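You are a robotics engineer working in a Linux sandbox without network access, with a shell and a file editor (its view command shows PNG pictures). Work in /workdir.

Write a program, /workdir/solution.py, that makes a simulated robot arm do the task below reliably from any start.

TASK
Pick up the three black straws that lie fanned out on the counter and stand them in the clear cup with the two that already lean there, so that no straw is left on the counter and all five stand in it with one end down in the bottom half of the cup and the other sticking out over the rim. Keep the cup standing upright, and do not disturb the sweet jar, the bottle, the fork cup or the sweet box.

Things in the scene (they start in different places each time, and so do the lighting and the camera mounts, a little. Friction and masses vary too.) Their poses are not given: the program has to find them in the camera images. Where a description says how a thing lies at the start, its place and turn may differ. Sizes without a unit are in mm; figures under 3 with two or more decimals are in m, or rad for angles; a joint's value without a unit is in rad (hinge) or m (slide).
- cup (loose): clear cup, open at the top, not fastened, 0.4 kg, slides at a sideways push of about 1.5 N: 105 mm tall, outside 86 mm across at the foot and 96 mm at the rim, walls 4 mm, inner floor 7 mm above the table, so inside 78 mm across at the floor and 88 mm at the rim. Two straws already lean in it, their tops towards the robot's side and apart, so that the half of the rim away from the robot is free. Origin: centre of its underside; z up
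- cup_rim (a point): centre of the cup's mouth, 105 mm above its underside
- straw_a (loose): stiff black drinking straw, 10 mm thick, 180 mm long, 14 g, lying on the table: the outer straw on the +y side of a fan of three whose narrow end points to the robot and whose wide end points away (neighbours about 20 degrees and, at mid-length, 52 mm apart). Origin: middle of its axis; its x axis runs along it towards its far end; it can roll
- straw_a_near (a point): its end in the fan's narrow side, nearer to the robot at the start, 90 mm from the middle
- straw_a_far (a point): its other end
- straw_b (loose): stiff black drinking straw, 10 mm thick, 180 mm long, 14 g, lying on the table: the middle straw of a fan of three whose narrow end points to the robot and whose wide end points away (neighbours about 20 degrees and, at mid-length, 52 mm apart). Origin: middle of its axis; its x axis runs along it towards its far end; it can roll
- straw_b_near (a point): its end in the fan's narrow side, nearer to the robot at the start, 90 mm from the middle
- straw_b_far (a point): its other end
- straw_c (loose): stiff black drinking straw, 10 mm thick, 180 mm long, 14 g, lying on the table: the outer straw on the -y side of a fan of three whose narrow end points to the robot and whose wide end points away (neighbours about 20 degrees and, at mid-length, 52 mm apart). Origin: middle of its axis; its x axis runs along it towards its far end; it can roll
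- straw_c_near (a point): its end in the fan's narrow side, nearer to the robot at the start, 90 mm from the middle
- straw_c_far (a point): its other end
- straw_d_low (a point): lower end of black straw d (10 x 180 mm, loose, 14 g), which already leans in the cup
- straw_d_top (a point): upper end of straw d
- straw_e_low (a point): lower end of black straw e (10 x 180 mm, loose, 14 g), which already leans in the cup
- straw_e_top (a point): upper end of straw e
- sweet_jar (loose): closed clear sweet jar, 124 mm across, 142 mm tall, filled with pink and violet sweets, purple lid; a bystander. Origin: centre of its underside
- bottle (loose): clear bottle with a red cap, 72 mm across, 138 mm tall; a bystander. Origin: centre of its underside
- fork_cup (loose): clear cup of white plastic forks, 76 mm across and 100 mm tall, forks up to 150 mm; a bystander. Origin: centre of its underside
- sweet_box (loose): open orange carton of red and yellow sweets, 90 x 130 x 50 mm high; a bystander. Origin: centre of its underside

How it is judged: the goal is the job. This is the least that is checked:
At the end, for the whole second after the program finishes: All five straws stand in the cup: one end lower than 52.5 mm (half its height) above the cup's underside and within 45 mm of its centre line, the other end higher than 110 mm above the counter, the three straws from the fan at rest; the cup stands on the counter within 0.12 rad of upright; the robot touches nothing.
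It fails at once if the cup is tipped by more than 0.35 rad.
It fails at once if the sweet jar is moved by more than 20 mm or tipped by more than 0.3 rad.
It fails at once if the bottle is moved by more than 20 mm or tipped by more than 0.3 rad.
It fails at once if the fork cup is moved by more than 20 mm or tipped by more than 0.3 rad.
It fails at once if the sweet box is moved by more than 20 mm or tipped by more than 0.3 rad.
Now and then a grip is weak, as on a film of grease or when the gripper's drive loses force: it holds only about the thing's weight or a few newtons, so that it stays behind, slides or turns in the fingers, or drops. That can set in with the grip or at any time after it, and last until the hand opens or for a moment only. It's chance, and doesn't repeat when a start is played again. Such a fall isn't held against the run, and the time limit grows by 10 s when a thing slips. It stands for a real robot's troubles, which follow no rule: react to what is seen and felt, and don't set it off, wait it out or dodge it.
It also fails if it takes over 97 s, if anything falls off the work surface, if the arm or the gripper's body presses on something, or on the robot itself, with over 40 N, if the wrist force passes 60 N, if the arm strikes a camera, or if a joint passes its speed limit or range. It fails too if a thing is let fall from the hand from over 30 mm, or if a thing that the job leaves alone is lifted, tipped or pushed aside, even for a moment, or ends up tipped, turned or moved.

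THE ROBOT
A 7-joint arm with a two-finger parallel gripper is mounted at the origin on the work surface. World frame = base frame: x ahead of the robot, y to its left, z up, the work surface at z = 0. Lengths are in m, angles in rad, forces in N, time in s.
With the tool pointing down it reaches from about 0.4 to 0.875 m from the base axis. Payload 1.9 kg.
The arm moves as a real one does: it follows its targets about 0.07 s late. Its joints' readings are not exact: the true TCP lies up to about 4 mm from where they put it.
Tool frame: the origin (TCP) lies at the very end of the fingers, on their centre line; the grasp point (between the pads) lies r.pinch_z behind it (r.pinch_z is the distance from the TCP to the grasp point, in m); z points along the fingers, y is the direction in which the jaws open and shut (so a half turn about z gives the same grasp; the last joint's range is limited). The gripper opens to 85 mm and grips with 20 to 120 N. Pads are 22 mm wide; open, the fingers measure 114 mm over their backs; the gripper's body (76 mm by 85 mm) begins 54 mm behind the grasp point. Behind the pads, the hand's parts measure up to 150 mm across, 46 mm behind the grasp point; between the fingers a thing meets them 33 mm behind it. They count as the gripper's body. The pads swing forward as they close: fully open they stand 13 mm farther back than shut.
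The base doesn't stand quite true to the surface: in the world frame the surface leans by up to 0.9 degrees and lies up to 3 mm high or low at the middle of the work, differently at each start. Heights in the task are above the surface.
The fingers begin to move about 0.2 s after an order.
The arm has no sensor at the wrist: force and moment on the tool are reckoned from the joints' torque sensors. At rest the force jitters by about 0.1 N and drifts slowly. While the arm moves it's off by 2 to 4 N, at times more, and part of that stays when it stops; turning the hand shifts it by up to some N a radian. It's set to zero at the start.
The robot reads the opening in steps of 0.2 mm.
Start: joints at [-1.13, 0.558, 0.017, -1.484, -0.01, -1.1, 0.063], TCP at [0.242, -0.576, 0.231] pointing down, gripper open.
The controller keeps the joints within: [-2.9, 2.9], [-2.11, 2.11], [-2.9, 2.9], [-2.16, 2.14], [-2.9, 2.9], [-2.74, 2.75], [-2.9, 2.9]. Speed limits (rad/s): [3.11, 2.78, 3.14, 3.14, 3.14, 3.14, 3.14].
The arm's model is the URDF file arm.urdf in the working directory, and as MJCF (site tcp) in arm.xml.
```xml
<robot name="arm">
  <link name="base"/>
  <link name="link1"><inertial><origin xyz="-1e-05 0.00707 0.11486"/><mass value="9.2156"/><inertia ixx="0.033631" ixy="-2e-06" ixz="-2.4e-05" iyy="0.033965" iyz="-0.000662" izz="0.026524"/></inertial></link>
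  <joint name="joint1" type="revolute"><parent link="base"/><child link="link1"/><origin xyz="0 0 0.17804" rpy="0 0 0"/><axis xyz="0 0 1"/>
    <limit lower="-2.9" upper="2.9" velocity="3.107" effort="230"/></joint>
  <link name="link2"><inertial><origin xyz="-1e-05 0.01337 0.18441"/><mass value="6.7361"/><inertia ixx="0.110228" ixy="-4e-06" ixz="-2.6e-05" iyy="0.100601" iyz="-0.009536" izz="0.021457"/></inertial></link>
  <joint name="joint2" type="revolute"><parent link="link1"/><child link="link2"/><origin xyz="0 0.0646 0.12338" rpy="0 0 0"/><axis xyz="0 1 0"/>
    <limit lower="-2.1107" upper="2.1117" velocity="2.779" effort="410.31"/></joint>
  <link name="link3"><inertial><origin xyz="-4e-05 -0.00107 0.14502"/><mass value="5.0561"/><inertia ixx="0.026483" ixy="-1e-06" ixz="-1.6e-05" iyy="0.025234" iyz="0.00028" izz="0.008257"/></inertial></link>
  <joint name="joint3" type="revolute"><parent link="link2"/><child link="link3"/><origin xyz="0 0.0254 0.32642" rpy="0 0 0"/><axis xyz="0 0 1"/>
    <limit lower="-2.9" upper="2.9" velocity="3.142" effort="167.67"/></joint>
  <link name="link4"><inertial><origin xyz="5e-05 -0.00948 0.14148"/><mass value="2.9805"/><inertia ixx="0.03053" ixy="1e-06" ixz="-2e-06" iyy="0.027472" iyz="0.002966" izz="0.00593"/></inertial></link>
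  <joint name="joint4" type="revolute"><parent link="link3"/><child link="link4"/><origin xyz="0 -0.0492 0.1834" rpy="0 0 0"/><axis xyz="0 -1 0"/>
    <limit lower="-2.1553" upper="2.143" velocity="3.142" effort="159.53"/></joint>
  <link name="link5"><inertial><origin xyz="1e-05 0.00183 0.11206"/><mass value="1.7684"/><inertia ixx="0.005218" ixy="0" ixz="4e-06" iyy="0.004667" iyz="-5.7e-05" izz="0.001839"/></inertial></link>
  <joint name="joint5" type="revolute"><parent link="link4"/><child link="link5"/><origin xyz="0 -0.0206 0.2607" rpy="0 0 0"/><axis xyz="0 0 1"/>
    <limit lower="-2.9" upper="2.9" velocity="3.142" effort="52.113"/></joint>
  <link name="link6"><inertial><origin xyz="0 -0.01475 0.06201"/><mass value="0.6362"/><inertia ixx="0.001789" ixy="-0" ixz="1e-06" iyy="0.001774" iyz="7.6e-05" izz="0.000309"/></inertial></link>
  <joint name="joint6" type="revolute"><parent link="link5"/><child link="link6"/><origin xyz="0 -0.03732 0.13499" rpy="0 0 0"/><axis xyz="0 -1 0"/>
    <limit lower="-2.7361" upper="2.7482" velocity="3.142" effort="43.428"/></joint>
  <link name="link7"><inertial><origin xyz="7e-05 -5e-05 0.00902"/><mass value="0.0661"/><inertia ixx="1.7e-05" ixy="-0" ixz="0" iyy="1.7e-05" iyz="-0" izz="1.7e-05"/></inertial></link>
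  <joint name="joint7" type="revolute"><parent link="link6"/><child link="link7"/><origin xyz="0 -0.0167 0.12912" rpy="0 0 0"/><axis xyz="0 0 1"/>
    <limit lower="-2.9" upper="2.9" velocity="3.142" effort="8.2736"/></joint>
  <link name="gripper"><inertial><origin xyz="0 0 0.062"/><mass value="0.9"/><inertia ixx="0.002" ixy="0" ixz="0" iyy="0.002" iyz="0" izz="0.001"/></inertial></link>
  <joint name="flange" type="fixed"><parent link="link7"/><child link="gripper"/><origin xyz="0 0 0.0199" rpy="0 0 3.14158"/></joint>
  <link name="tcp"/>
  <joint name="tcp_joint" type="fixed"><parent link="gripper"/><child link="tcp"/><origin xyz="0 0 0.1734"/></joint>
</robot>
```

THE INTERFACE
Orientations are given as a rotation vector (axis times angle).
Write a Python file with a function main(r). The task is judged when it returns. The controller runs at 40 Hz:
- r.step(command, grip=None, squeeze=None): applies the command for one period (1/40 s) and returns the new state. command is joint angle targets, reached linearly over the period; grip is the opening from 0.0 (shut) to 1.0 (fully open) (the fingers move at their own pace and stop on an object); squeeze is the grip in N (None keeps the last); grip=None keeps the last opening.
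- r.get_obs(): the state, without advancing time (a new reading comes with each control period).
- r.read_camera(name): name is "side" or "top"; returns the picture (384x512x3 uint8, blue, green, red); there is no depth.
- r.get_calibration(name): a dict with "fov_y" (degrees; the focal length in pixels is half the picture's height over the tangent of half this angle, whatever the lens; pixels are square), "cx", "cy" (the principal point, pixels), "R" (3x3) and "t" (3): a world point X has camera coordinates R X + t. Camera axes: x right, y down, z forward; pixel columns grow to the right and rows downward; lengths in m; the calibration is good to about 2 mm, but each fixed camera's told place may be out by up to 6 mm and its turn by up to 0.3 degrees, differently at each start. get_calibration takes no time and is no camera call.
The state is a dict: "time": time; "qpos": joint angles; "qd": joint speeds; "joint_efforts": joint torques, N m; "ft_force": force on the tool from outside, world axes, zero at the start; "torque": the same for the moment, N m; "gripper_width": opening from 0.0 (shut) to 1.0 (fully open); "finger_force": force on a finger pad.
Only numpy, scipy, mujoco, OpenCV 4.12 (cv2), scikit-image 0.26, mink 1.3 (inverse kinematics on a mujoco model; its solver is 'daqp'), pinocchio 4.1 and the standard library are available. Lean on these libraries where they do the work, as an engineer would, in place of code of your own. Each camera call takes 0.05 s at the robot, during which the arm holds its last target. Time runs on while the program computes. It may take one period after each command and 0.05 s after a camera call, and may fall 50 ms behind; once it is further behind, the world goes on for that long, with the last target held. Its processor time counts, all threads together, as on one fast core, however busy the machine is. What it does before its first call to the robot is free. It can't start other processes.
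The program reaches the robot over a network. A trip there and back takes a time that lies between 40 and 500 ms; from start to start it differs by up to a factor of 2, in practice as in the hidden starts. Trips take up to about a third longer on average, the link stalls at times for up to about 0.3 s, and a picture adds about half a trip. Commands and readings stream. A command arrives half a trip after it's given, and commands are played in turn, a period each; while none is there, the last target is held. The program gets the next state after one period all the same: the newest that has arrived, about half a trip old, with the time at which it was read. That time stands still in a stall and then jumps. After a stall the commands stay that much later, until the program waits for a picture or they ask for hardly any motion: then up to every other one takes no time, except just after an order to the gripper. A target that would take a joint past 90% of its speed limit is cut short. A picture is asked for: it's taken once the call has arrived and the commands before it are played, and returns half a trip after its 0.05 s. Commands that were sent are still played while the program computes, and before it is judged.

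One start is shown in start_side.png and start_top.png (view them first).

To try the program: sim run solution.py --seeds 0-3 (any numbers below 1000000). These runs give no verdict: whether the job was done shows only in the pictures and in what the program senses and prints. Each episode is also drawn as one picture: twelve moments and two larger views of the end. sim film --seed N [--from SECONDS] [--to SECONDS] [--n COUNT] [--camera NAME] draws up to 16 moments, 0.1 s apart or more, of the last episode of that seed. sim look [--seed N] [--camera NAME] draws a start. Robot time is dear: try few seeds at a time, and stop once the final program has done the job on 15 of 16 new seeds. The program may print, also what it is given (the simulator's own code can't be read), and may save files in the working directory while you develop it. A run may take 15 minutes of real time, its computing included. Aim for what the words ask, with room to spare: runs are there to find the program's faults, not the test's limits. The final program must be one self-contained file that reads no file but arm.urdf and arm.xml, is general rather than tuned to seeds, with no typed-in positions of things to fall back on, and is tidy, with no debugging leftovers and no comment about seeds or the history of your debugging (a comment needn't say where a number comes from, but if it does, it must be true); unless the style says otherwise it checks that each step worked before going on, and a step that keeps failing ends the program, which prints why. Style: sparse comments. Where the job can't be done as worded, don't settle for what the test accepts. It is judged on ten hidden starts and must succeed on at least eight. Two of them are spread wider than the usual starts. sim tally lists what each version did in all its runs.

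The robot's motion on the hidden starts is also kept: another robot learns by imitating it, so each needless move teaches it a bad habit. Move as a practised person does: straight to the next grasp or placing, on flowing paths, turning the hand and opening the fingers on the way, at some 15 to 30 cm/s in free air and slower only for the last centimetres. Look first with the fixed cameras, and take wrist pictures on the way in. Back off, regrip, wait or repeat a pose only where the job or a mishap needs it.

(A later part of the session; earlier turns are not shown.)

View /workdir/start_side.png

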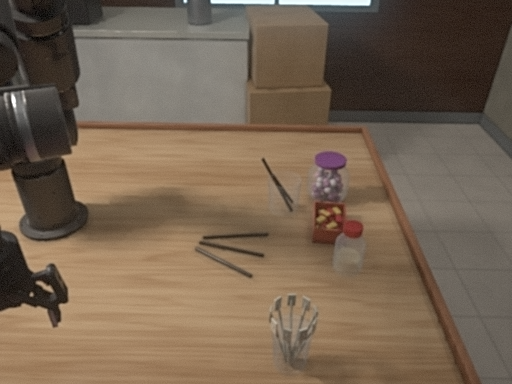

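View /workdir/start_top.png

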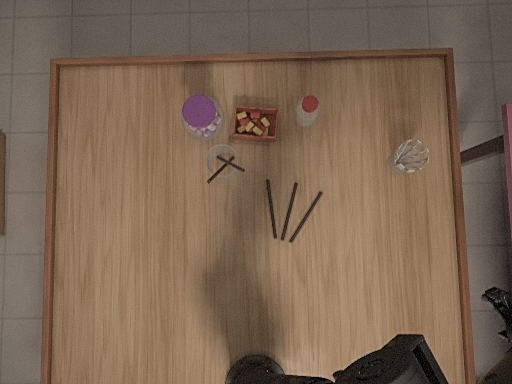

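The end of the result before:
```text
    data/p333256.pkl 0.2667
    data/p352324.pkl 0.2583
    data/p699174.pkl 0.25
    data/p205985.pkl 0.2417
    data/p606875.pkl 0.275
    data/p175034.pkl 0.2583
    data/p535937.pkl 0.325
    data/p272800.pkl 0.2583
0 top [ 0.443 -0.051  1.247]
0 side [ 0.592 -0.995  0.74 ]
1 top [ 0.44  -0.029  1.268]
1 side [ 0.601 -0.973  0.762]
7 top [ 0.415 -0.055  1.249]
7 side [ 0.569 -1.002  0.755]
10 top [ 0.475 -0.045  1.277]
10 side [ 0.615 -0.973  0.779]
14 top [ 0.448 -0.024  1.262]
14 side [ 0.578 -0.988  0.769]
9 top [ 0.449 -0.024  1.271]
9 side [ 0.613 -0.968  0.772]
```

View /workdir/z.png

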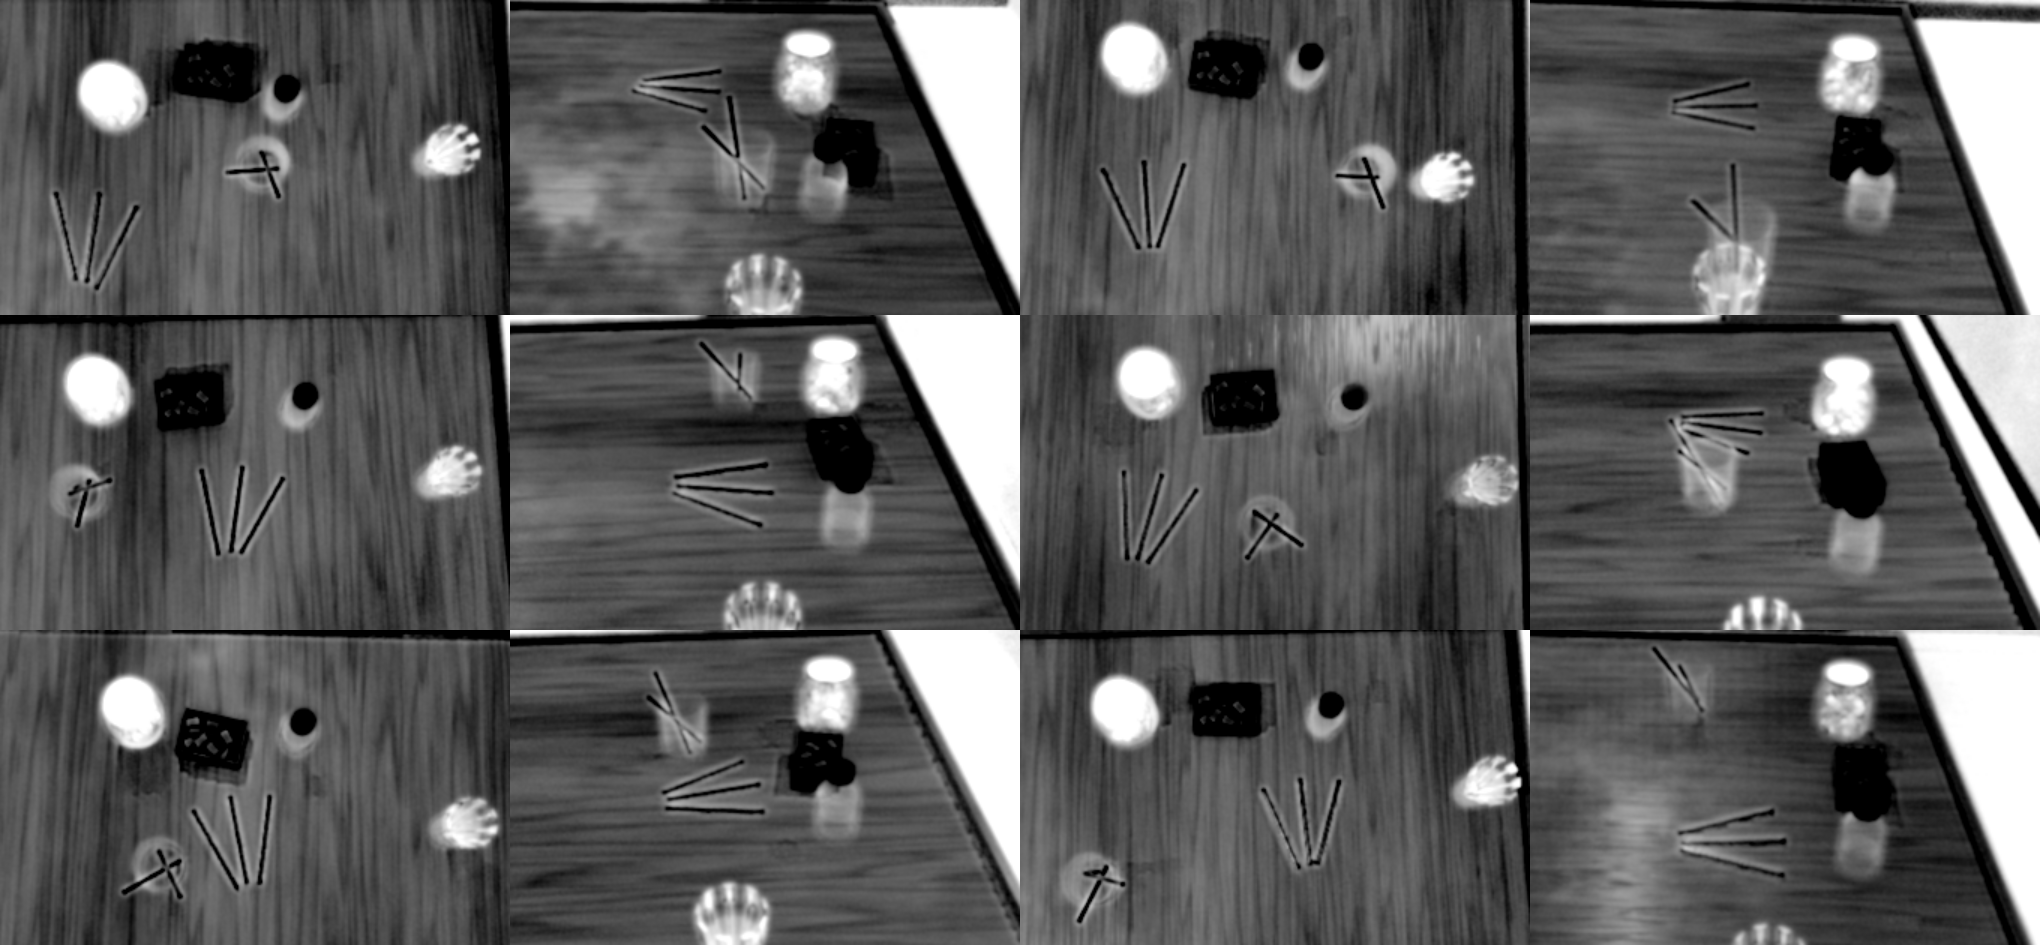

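```bash
cd /workdir; cat > p1.py <<'E'
"""Stand the straws that lie on the counter in the cup, using the two fixed cameras."""
from dataclasses import dataclass

import cv2
import mink
import mujoco
import numpy as np
from scipy.interpolate import CubicSpline
from scipy.ndimage import gaussian_filter1d
from scipy.optimize import least_squares
from scipy.spatial.transform import Rotation
from scipy.special import comb, expit

cv2.setNumThreads(1)

DT = 1 / 40
UP = np.array([0.0, 0.0, 1.0])
LENGTH, RADIUS = 0.180, 0.005
CUP_HEIGHT, CUP_FLOOR = 0.105, 0.007
CUP_INNER = (0.039, 0.044)  # radius at the floor and at the rim
CUP_OUTER = (0.043, 0.048)
TO_MOVE, TOTAL = 3, 5
WORK_AREA = ((0.25, 0.95), (-0.56, 0.56))


class Failure(Exception):
    pass


def unit(v):
    return v / np.linalg.norm(v, axis=-1, keepdims=True)


def heading(angle):
    return np.stack([np.cos(angle), np.sin(angle), np.zeros_like(angle)], -1)


def circle(radius, z, n=24):
    return radius * heading(np.arange(n) * 2 * np.pi / n) + z * UP


def disc(radius, step):
    g = np.arange(-(radius // step), radius // step + 1) * step
    p = np.stack(np.meshgrid(g, g, [0.0]), -1).reshape(-1, 3)
    return p[np.linalg.norm(p, axis=1) <= radius]


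def along(straws, n, first=0.0, last=1.0):
    """Points on straws, each of which is given by its two ends."""
    straws = np.asarray(straws)
    s = np.linspace(first, last, n, dtype=straws.dtype)[:, None]
    return straws[..., :1, :] * (1 - s) + straws[..., 1:, :] * s


def segment_distance(points, straw):
    d = straw[..., 1, :] - straw[..., 0, :]
    rel = points - straw[..., 0, :]
    s = np.clip((rel * d).sum(-1) / (d * d).sum(-1), 0, 1)
    return np.linalg.norm(rel - s[..., None] * d, axis=-1)


# ---------------------------------------------------------------- vision

class Camera:
    def __init__(self, cal):
        self.R, self.t = np.array(cal["R"]), np.array(cal["t"])
        self.f = 192 / np.tan(np.radians(cal["fov_y"]) / 2)
        self.c = np.array([cal["cx"], cal["cy"]])

    @property
    def place(self):
        return -self.R.T @ self.t

    def scale(self, p):
        return self.f / (p @ self.R[2] + self.t[2])

    def project(self, p):
        p = np.asarray(p)
        c = (p.reshape(-1, 3) @ self.R.T + self.t).reshape(p.shape)
        return c[..., :2] * (self.f / c[..., 2:]) + self.c

    def on_plane(self, uv, z):
        uv = (np.asarray(uv, float) - self.c) / self.f
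        ray = np.concatenate([uv, np.ones_like(uv[..., :1])], -1) @ self.R
        return self.place + ray * (z - self.place[2]) / ray[..., 2:]


class View:
    """A picture, how straw-like each pixel is (dark), and which pixels can be trusted (seen)."""

    def __init__(self, cam, image, solids=()):
        self.cam = cam
        self.image = cv2.GaussianBlur(image.astype(np.float32), (0, 0), 0.6)
        red = self.image[..., 2] + 5
        ground = cv2.morphologyEx(red, cv2.MORPH_CLOSE, cv2.getStructuringElement(cv2.MORPH_ELLIPSE, (15, 15)))
        self.dark = np.clip((1 - red / ground - 0.2) / 0.3, 0, 1)
        self.blueness = np.log(self.image[..., 0] + 5) - np.log(red)
        self.seen = np.ones(red.shape, np.float32)
        self.hide(solids)

    def hide(self, solids):
        for points in solids:
            hull = cv2.convexHull(np.round(self.cam.project(points)).astype(np.int32))
            cv2.fillConvexPoly(self.seen, hull, 0)

    def sample(self, layer, points):
        uv = self.cam.project(points).astype(np.float32)
        flat = uv.reshape(-1, 2)
        padded = np.resize(flat, (len(flat) // 512 + 1, 512, 2))
        return cv2.remap(layer, padded, None, cv2.INTER_LINEAR).ravel()[:len(flat)].reshape(uv.shape[:-1])

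    def draw(self, straw, pixels):
        a, b = self.cam.project(straw)
        size = np.linalg.norm(b - a) + 1e-6
        d = (b - a) / size
        rel = pixels - (a + b) / 2
        width = RADIUS * self.cam.scale(straw.mean(0))
        return (expit((width + 0.2 - np.abs(rel @ [-d[1], d[0]])) / 0.4)
                * expit((size / 2 + 0.4 - np.abs(rel @ d)) / 0.4))

    def mask(self, straws, width):
        mask = np.zeros(self.dark.shape, np.uint8)
        for straw in straws:
            a, b = np.round(self.cam.project(straw) * 16).astype(int).tolist()
            cv2.line(mask, a, b, 1, width, cv2.LINE_8, 4)
        return mask > 0

    def evidence(self, others=()):
        """+1 on a straw, -1 on the background, 0 where hidden, a little where another straw is."""
        layer = (2 * self.dark - 1) * self.seen
        return np.where(self.mask(others, 3), np.minimum(layer, 0.1), layer).astype(np.float32)


def support(views, straw):
    """The share of the straw's visible length that looks dark, and how many lengths are visible."""
    points = along(straw, 24, 0.03, 0.97)
    seen = sum(v.sample(v.seen, points).sum() for v in views)
    dark = sum((v.sample(v.seen, points) * v.sample(v.dark, points)).sum() for v in views)
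    return dark / max(seen, 1e-6), seen / 24


def fit_straws(views, model, start, prior, others=()):
    """Least squares between the pictures and the straws that model(x) gives."""
    patches = []
    for v in views:
        rows, cols = np.nonzero(v.mask(model(start), 11) & (v.seen > 0))
        pixels = np.stack([cols, rows], 1).astype(float)
        rest = np.max([np.zeros(len(pixels))] + [v.draw(s, pixels) for s in others], 0)
        patches.append((v, pixels, rest, v.dark[rows, cols]))

    def residual(x):
        straws = model(x)
        return np.concatenate([np.max([rest] + [v.draw(s, px) for s in straws], 0) - dark
                               for v, px, rest, dark in patches] + [prior(x)])

    return least_squares(residual, start, method="lm" if len(residual(start)) > len(start) else "trf",
                         x_scale=np.ones(len(start)), xtol=1e-3, ftol=2e-3, max_nfev=60).x


def refine_lying(views, straw, others=()):
    def model(x):
        half = heading(angle + x[2] * 0.01) * LENGTH / 2
        middle = straw.mean(0) + [x[0] * 1e-3, x[1] * 1e-3, 0]
        return [np.array([middle - half, middle + half])]

    angle = np.arctan2(*(straw[1] - straw[0])[1::-1])
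    return model(fit_straws(views, model, np.zeros(3), lambda x: 0.03 * x, others))[0]


def find_lying(top, limit, known=()):
    """Straws flat on the counter, by a matched filter on the top picture."""
    rows, cols = np.nonzero((top.dark > 0.8) & (top.seen > 0) & ~top.mask(known, 5))
    middles = top.cam.on_plane(np.stack([cols, rows], 1), RADIUS)
    middles = middles[in_work_area(middles)][::2]
    if not len(middles):
        return []
    half = heading(np.arange(0, np.pi, 0.03)) * LENGTH / 2
    trials = (middles[:, None, None] + np.stack([-half, half], 1)).reshape(-1, 2, 3)
    trials = trials[top.sample(top.evidence(), along(trials, 4, 0.15, 0.85)).min(1) > -0.6]
    found = []
    while len(found) < limit and len(trials):
        others = [*known, *found]
        score = top.sample(top.evidence(others), along(trials, 24, 0.02, 0.98)).mean(1)
        if score.max() < 0.5:
            break
        straw = refine_lying([top], trials[score.argmax()], others)
        if support([top], straw)[0] > 0.8:
            found.append(straw)
        trials = trials[np.linalg.norm(trials - trials[score.argmax()], axis=2).max(1) > 0.012]
    return found


def in_work_area(p):
    (x0, x1), (y0, y1) = WORK_AREA
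    return (p[..., 0] > x0) & (p[..., 0] < x1) & (p[..., 1] > y0) & (p[..., 1] < y1)


def counter_mask(top):
    rows, cols = np.indices(top.dark.shape)
    return in_work_area(top.cam.on_plane(np.stack([cols, rows], -1), 0.0)) & (top.seen > 0)


def blobs(mask, opening=3, closing=1):
    """Pixel lists (column, row) of the mask's parts, the largest first."""
    mask = cv2.morphologyEx(mask.astype(np.uint8), cv2.MORPH_CLOSE, np.ones((closing, closing), np.uint8))
    mask = cv2.morphologyEx(mask, cv2.MORPH_OPEN, np.ones((opening, opening), np.uint8))
    _, labels, stats, _ = cv2.connectedComponentsWithStats(mask)
    order = 1 + np.argsort(-stats[1:, cv2.CC_STAT_AREA])[:8]
    return [np.argwhere(labels == i)[:, ::-1].astype(float) for i in order]


def find_bystanders(top):
    """Each bystander as (outline on the counter, height)."""
    cam = top.cam
    blue, green, red = np.moveaxis(np.log(top.image + 5), 2, 0)
    counter = counter_mask(top)
    wide = cv2.dilate(counter.astype(np.uint8), np.ones((21, 21), np.uint8)) > 0
    redness = red - green - np.median((red - green)[counter])
    blueness = top.blueness - np.median(top.blueness[counter])
    things = []

    def add_round(pixels, z, radius, height):
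        centre = cam.on_plane(np.array(cv2.minEnclosingCircle(pixels.astype(np.float32))[0]), z)
        things.append((centre * [1, 1, 0] + circle(radius, 0, 20), height))

    for lid in blobs(wide & (blue - green > 0.25) & (blueness > 0.4), 9)[:1]:
        add_round(lid, 0.142, 0.062, 0.142)
    for cap in blobs(wide & (redness > 0.4) & (blue - green > -0.17) & (blueness < 0.1)
                     & (red > np.median(red[counter]) - 0.45), 9)[:1]:
        add_round(cap, 0.138, 0.036, 0.138)
    top.hide(map(prism, things))
    for box in blobs(wide & (top.seen > 0) & (redness > 0.25) & (blueness < 0), 11, 9)[:1]:
        corners = cv2.boxPoints(cv2.minAreaRect(cam.on_plane(box, 0.04)[:, :2].astype(np.float32)))
        corners = np.c_[corners, np.zeros(4)]
        things.append((along(np.stack([corners, np.roll(corners, 1, 0)], 1), 6, 0, 5 / 6).reshape(-1, 3), 0.055))
    top.hide(map(prism, things))
    for forks in blobs(wide & (top.seen > 0) & (blueness > 0.25) & (top.dark < 0.9), 7, 7):
        if len(forks) > 300 and in_work_area(cam.on_plane(forks.mean(0), 0.11)):
            add_round(forks, 0.12, 0.06, 0.15)
            break
    top.hide(map(prism, things))
    return things


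def prism(thing, margin=0.008):
    outline, height = thing
    outline = outline + margin * unit(outline - outline.mean(0))
    return np.vstack([outline, outline + (height + margin / 2) * UP])


def locate_cup(top, guess, reach, straws):
    """Slide the cup's outline to where its wall greys the wood. Returns the place and the contrast."""
    valid = top.seen * (cv2.dilate((top.dark > 0.4).astype(np.uint8), np.ones((5, 5), np.uint8)) == 0)
    valid = (valid * ~top.mask(straws, 5)).astype(np.float32)
    cup, contrast = guess, 0.0
    for step in (0.003, 0.0007):
        # The outline as it falls on the plane of the rim.
        out = circle(1, 0, 48)
        foot = top.cam.on_plane(top.cam.project(cup + CUP_OUTER[0] * out), cup[2] + CUP_HEIGHT)
        rim = cup + CUP_HEIGHT * UP + CUP_OUTER[1] * out
        edge = np.where((((foot - rim) * out).sum(1) > 0)[:, None], foot, rim)
        shifts = disc(reach, step)
        inner, outer = (shifts[:, None] + edge + d * out for d in (-0.0035, 0.0035))
        weight = top.sample(valid, inner) * top.sample(valid, outer)
        rise = np.clip(top.sample(top.blueness, inner) - top.sample(top.blueness, outer), -0.12, 0.12)
        score = (rise * weight).sum(1) / np.maximum(weight.sum(1), 24)
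        cup, contrast, reach = cup + shifts[score.argmax()], score.max(), 0.004
    return cup, contrast


def find_cup(top, lying):
    """The cup is the pale ring round the straws that don't lie flat."""
    rest = (top.dark > 0.7) & counter_mask(top) & ~top.mask(lying, 7)
    trials = [locate_cup(top, top.cam.on_plane(b.mean(0), 0.07) * [1, 1, 0], 0.05, lying)
              for b in blobs(rest, 1, 5)[:3] if len(b) > 50]
    if not trials or max(t[1] for t in trials) < 0.015:
        raise Failure("the cup was not found")
    return max(trials, key=lambda t: t[1])[0]


def leaning_poses():
    """Ways in which a straw can stand in the cup, relative to its underside."""
    feet = np.vstack([circle(0.034, 0, 48), disc(0.030, 0.005)]) + (CUP_FLOOR + 0.004) * UP
    mouths = np.vstack([circle(0.038, CUP_HEIGHT, 60), circle(0.030, CUP_HEIGHT, 36)])
    feet, mouths = (a.reshape(-1, 3) for a in np.broadcast_arrays(feet[:, None], mouths))
    return np.stack([feet, feet + LENGTH * unit(mouths - feet)], 1)


LEANING = leaning_poses()


def refine_standing(views, cup, straw, others, foot_weight=0.5):
    def model(x):
        foot = straw[0] + x[:3] * 1e-3
        return [np.array([foot, foot + LENGTH * unit(straw[1] + [x[3] * 1e-3, x[4] * 1e-3, 0] - foot)])]

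    def prior(x):
        foot = (straw[0] - cup) * 1e3 + x[:3]
        return np.r_[0.04 * x, foot_weight * (foot[2] - 11), 0.5 * max(np.hypot(*foot[:2]) - 36, 0)]

    return model(fit_straws(views, model, np.zeros(5), prior, others))[0]


def find_standing(views, cup, count):
    """The best explanation of the pictures by `count` straws in the cup."""
    trials = cup + LEANING
    coarse = along(trials, 5, 0.08, 0.92)
    score = sum(v.sample(cv2.dilate(v.evidence(), np.ones((3, 3))), coarse).sum(1) for v in views)
    trials = trials[np.argsort(-score)[:2000]]
    points = along(trials, 16, 0.03, 0.97)

    def best(others):
        score = sum(v.sample(v.evidence(others), points).sum(1) for v in views)
        return trials[score.argmax()]

    straws = []
    for _ in range(count):
        straws.append(best(straws))
    for i in range(count):
        others = straws[:i] + straws[i + 1:]
        straws[i] = refine_standing(views, cup, best(others), others)
    return straws


def align_side(side, lying):
    """Shift the side camera so that it sees the lying straws where the top camera does."""
    shifts = disc(0.036, 0.002)
    score = side.sample(side.evidence(), along(lying, 16).reshape(-1, 3) + shifts[:, None]).mean(1)

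    def model(x):
        return [s + [x[0] * 1e-3, x[1] * 1e-3, 0] for s in lying]

    start = shifts[score.argmax(), :2] * 1e3
    shift = np.r_[fit_straws([side], model, start, lambda x: 0.01 * (x - start)) * 1e-3, 0]
    # Only the part across the line of sight is known.
    sight = unit(np.mean(lying, (0, 1)) - side.cam.place)
    shift -= sight * (shift @ sight)
    side.cam.t = side.cam.t + side.cam.R @ shift
    return shift


def level_cup(views, cup, lying):
    """The counter leans, so take the cup's height from the feet of the straws in it."""
    straws = find_standing(views, cup, TOTAL - TO_MOVE)
    straws = [refine_standing(views, cup, s, [*lying, *straws[:i], *straws[i + 1:]], 0.05)
              for i, s in enumerate(straws)]
    z = np.clip(min(s[0, 2] for s in straws) - CUP_FLOOR - 0.003, -0.008, 0.008)
    top = views[0].cam
    return top.on_plane(top.project(cup + CUP_HEIGHT * UP), z + CUP_HEIGHT) - CUP_HEIGHT * UP, straws
E
cat > tv.py <<'E'
import pickle,time,sys
from p1 import *
np.set_printoptions(precision=1,suppress=True,linewidth=160)
def draw(v,straws,things,cup,c,h=70,k=3):
    im=cv2.resize(v.image.clip(0,255).astype(np.uint8),None,fx=k,fy=k,interpolation=cv2.INTER_CUBIC)
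    P=lambda p:np.round((v.cam.project(p)+.5)*k-.5).astype(np.int32)
    for s in straws: cv2.polylines(im,[P(s)],False,(0,255,0),1)
    for o,hh in things:
        for z in (0,hh): cv2.polylines(im,[P(o+z*UP)],True,(255,255,0),1)
    for r,z in ((.043,0),(.048,.105)):
        for p in P(cup+circle(r,z)): cv2.circle(im,tuple(p.tolist()),1,(0,0,255),-1)
    return im
if __name__=='__main__':
  big=[];sm=[]
  for s in (0,1,5,7,8,9,10,11,14,15):
    d=pickle.load(open('data/s%d.pkl'%s,'rb'))
    t=[time.process_time()];T=lambda:t.append(time.process_time())
    top=View(Camera(d['top_cal']),d['top'][0]); side=View(Camera(d['side_cal']),d['side'][0]);T()
    th=find_bystanders(top); side.hide(map(prism,th));T()
    ly=find_lying(top,3);T()
    cup=find_cup(top,ly);T()
    sh=align_side(side,ly);T()
    cup,st=level_cup([top,side],cup,ly);T()
    print(s,len(th),len(ly),'cup',cup*1e3,'shift',sh*1e3,'t',np.diff(t)*1e3,locate_cup(top,cup,.01,ly)[1])
    for x in st:
        r=x-cup; m=r[0]+(r[1]-r[0])*(.105-r[0,2])/(r[1,2]-r[0,2])
        print('    ',(r*1e3).ravel(),'foot r %.1f rim r %.1f'%(np.hypot(*r[0,:2])*1e3,np.hypot(*m[:2])*1e3),np.round(support([top,side],x),2).tolist())
    print('    ',[np.round(support([side],x)[0],2) for x in ly],np.round(np.mean(ly,1)*1e3)[:,:2].tolist())
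    o=[]
    for v in (top,side):
        im=draw(v,ly+st,th,cup,0,k=4); u,w=(v.cam.project(cup+.08*UP)*4).astype(int)
        o.append(im[w-190:w+190,u-200:u+200])
        if v is top: big.append(cv2.resize(im[200:1200,400:1900],None,fx=.44,fy=.44,interpolation=cv2.INTER_AREA))
    sm.append(np.vstack(o))
  cv2.imwrite('z.png',np.vstack([np.hstack(sm[:5]),np.hstack(sm[5:])]))
  big+=big[:2]
  cv2.imwrite('z2.png',np.vstack([np.hstack(big[i*3:i*3+3]) for i in range(4)]))
E
OMP_NUM_THREADS=1 OPENBLAS_NUM_THREADS=1 python3 tv.py
```

View /workdir/z.png

View /workdir/z2.png

```text
0 4 3 cup [ 633.2 -119.1   -2.4] shift [-8.6  0.5  2. ] t [ 82.7 547.2  43.3  41.7  11.   73.9] 0.055770937
     [ -7.2  35.6  11.6 -29.1   6.4 187.9] foot r 36.3 rim r 27.6 [0.9700000286102295, 2.0]
     [ 32.5  -2.3  10.  -71.8 -22.2 155.3] foot r 32.6 rim r 38.8 [1.0, 2.0]
     [np.float32(0.95), np.float32(0.96), np.float32(0.92)] [[499.0, 269.0], [496.0, 215.0], [476.0, 168.0]]
1 3 3 cup [604.6 251.8  -1.1] shift [ 8.6 -6.1 -7.8] t [ 15.7 252.7  42.5  37.5  12.5  86.6] 0.043028727
     [ 32.9 -10.4  10.  -70.2 -20.9 157.2] foot r 34.5 rim r 37.8 [0.9900000095367432, 2.0]
     [  6.2  28.6  17.7   9.3 -80.6 160.7] foot r 29.3 rim r 39.0 [0.9100000262260437, 2.0]
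     [np.float32(1.0), np.float32(1.0), np.float32(1.0)] [[560.0, -109.0], [569.0, -3.0], [574.0, -58.0]]
5 3 3 cup [601.9 118.3   5.5] shift [-2.9 -0.6 -0.6] t [ 23.6 148.   51.6  41.8  11.6  72.9] 0.047190633
     [ 16.8 -32.1  10.  -66.7  35.8 154.3] foot r 36.3 rim r 40.2 [0.9900000095367432, 2.0]
     [ 23.4  14.   10.1 -50.8 -61.9 155.5] foot r 27.3 rim r 43.4 [0.9700000286102295, 2.0]
     [np.float32(0.98), np.float32(0.99), np.float32(1.0)] [[579.0, -95.0], [536.0, -185.0], [560.0, -144.0]]
7 3 3 cup [491.9  97.8   3.2] shift [-4.6  1.2  1.7] t [20.3 78.2 45.8 33.2 15.4 63.9] 0.0398133
     [  9.8 -34.3  10.8 -57.7  48.5 155.7] foot r 35.7 rim r 39.2 [0.9599999785423279, 2.0]
     [ 27.5  10.3  10.  -62.5 -49.2 154. ] foot r 29.4 rim r 43.1 [0.9399999976158142, 2.0]
     [np.float32(0.98), np.float32(1.0), np.float32(1.0)] [[527.0, -4.0], [548.0, -50.0], [549.0, -102.0]]
8 3 3 cup [ 524.8 -118.5   -1.6] shift [-0.  -1.8 -2.5] t [17.6 59.7 43.1 33.6 11.8 72.1] 0.045396544
     [ 29.8 -16.6  16.1 -74.4  11.9 160.1] foot r 34.1 rim r 34.5 [0.8999999761581421, 2.0]
     [ 16.3  27.4  10.  -19.6 -71.9 155.8] foot r 31.8 rim r 38.0 [0.8399999737739563, 2.0]
     [np.float32(0.67), np.float32(0.81), np.float32(0.56)] [[551.0, 88.0], [551.0, 139.0], [530.0, 43.0]]
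9 4 3 cup [481.9 260.9   1. ] shift [-10.9  -1.7  -1.4] t [14.7 76.  40.8 30.6 13.3 64.1] 0.04197466
     [ 27.  -20.5  10.  -73.   -6.3 159. ] foot r 33.9 rim r 38.5 [0.8199999928474426, 2.0]
     [ 27.  -20.5  10.  -73.   -6.3 159. ] foot r 33.9 rim r 38.5 [0.8199999928474426, 2.0]
     [np.float32(0.99), np.float32(0.99), np.float32(0.98)] [[586.0, -210.0], [589.0, -163.0], [576.0, -113.0]]
10 4 3 cup [ 600.5 -284.4   -8. ] shift [-7.5  3.6  6.1] t [15.1 57.3 35.2 30.4 10.9 86.2] 0.072726116
     [ 31.9  -8.4  10.2 -70.5 -13.4 158.2] foot r 32.9 rim r 35.6 [0.9300000071525574, 1.4199999570846558]
     [ -6.3 -34.9   3.3 -17.6  68.9 149.9] foot r 35.4 rim r 39.7 [0.8500000238418579, 1.5099999904632568]
     [np.float32(0.73), np.float32(0.67), np.float32(0.64)] [[516.0, 203.0], [526.0, 150.0], [525.0, 100.0]]
11 3 3 cup [ 545.9 -285.4   -0.2] shift [6.6 0.4 0.3] t [15.6 59.2 37.4 30.1 10.5 66.9] 0.038727485
     [ 29.   -9.5  10.  -74.4  15.9 155.2] foot r 30.5 rim r 39.3 [0.9599999785423279, 2.0]
     [-14.6 -25.6  10.5   1.5  79.7 155.6] foot r 29.4 rim r 43.2 [0.9399999976158142, 2.0]
     [np.float32(0.55), np.float32(0.61), np.float32(0.65)] [[565.0, 141.0], [590.0, 185.0], [523.0, 106.0]]
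14 2 3 cup [517.7 -88.5   2.1] shift [ 0.6 -4.9 -7.3] t [15.3 73.4 40.  32.1 12.  64.9] 0.02614791
     [ 27.4  24.2  10.2 -39.5 -55.5 157.1] foot r 36.5 rim r 31.5 [0.9300000071525574, 2.0]
     [ 24.3 -20.1  10.  -64.   40.6 154.6] foot r 31.5 rim r 39.1 [0.949999988079071, 2.0]
     [np.float32(0.97), np.float32(0.92), np.float32(0.99)] [[535.0, 195.0], [515.0, 101.0], [533.0, 147.0]]
15 2 1 cup [ 644.2 -125.7   -0.6] shift [ 1.4 -1.2 -2.1] t [14.7 60.2 34.7 56.6  5.1 74.4] 0.02468233
     [-15.1  33.1  10.  -41.3   6.8 186.1] foot r 36.4 rim r 34.8 [0.8199999928474426, 2.0]
     [-11.4 -11.   10.6 -40.3 -11.3 188.2] foot r 15.8 rim r 29.0 [0.8700000047683716, 2.0]
     [np.float32(0.9)] [[499.0, 298.0]]
```

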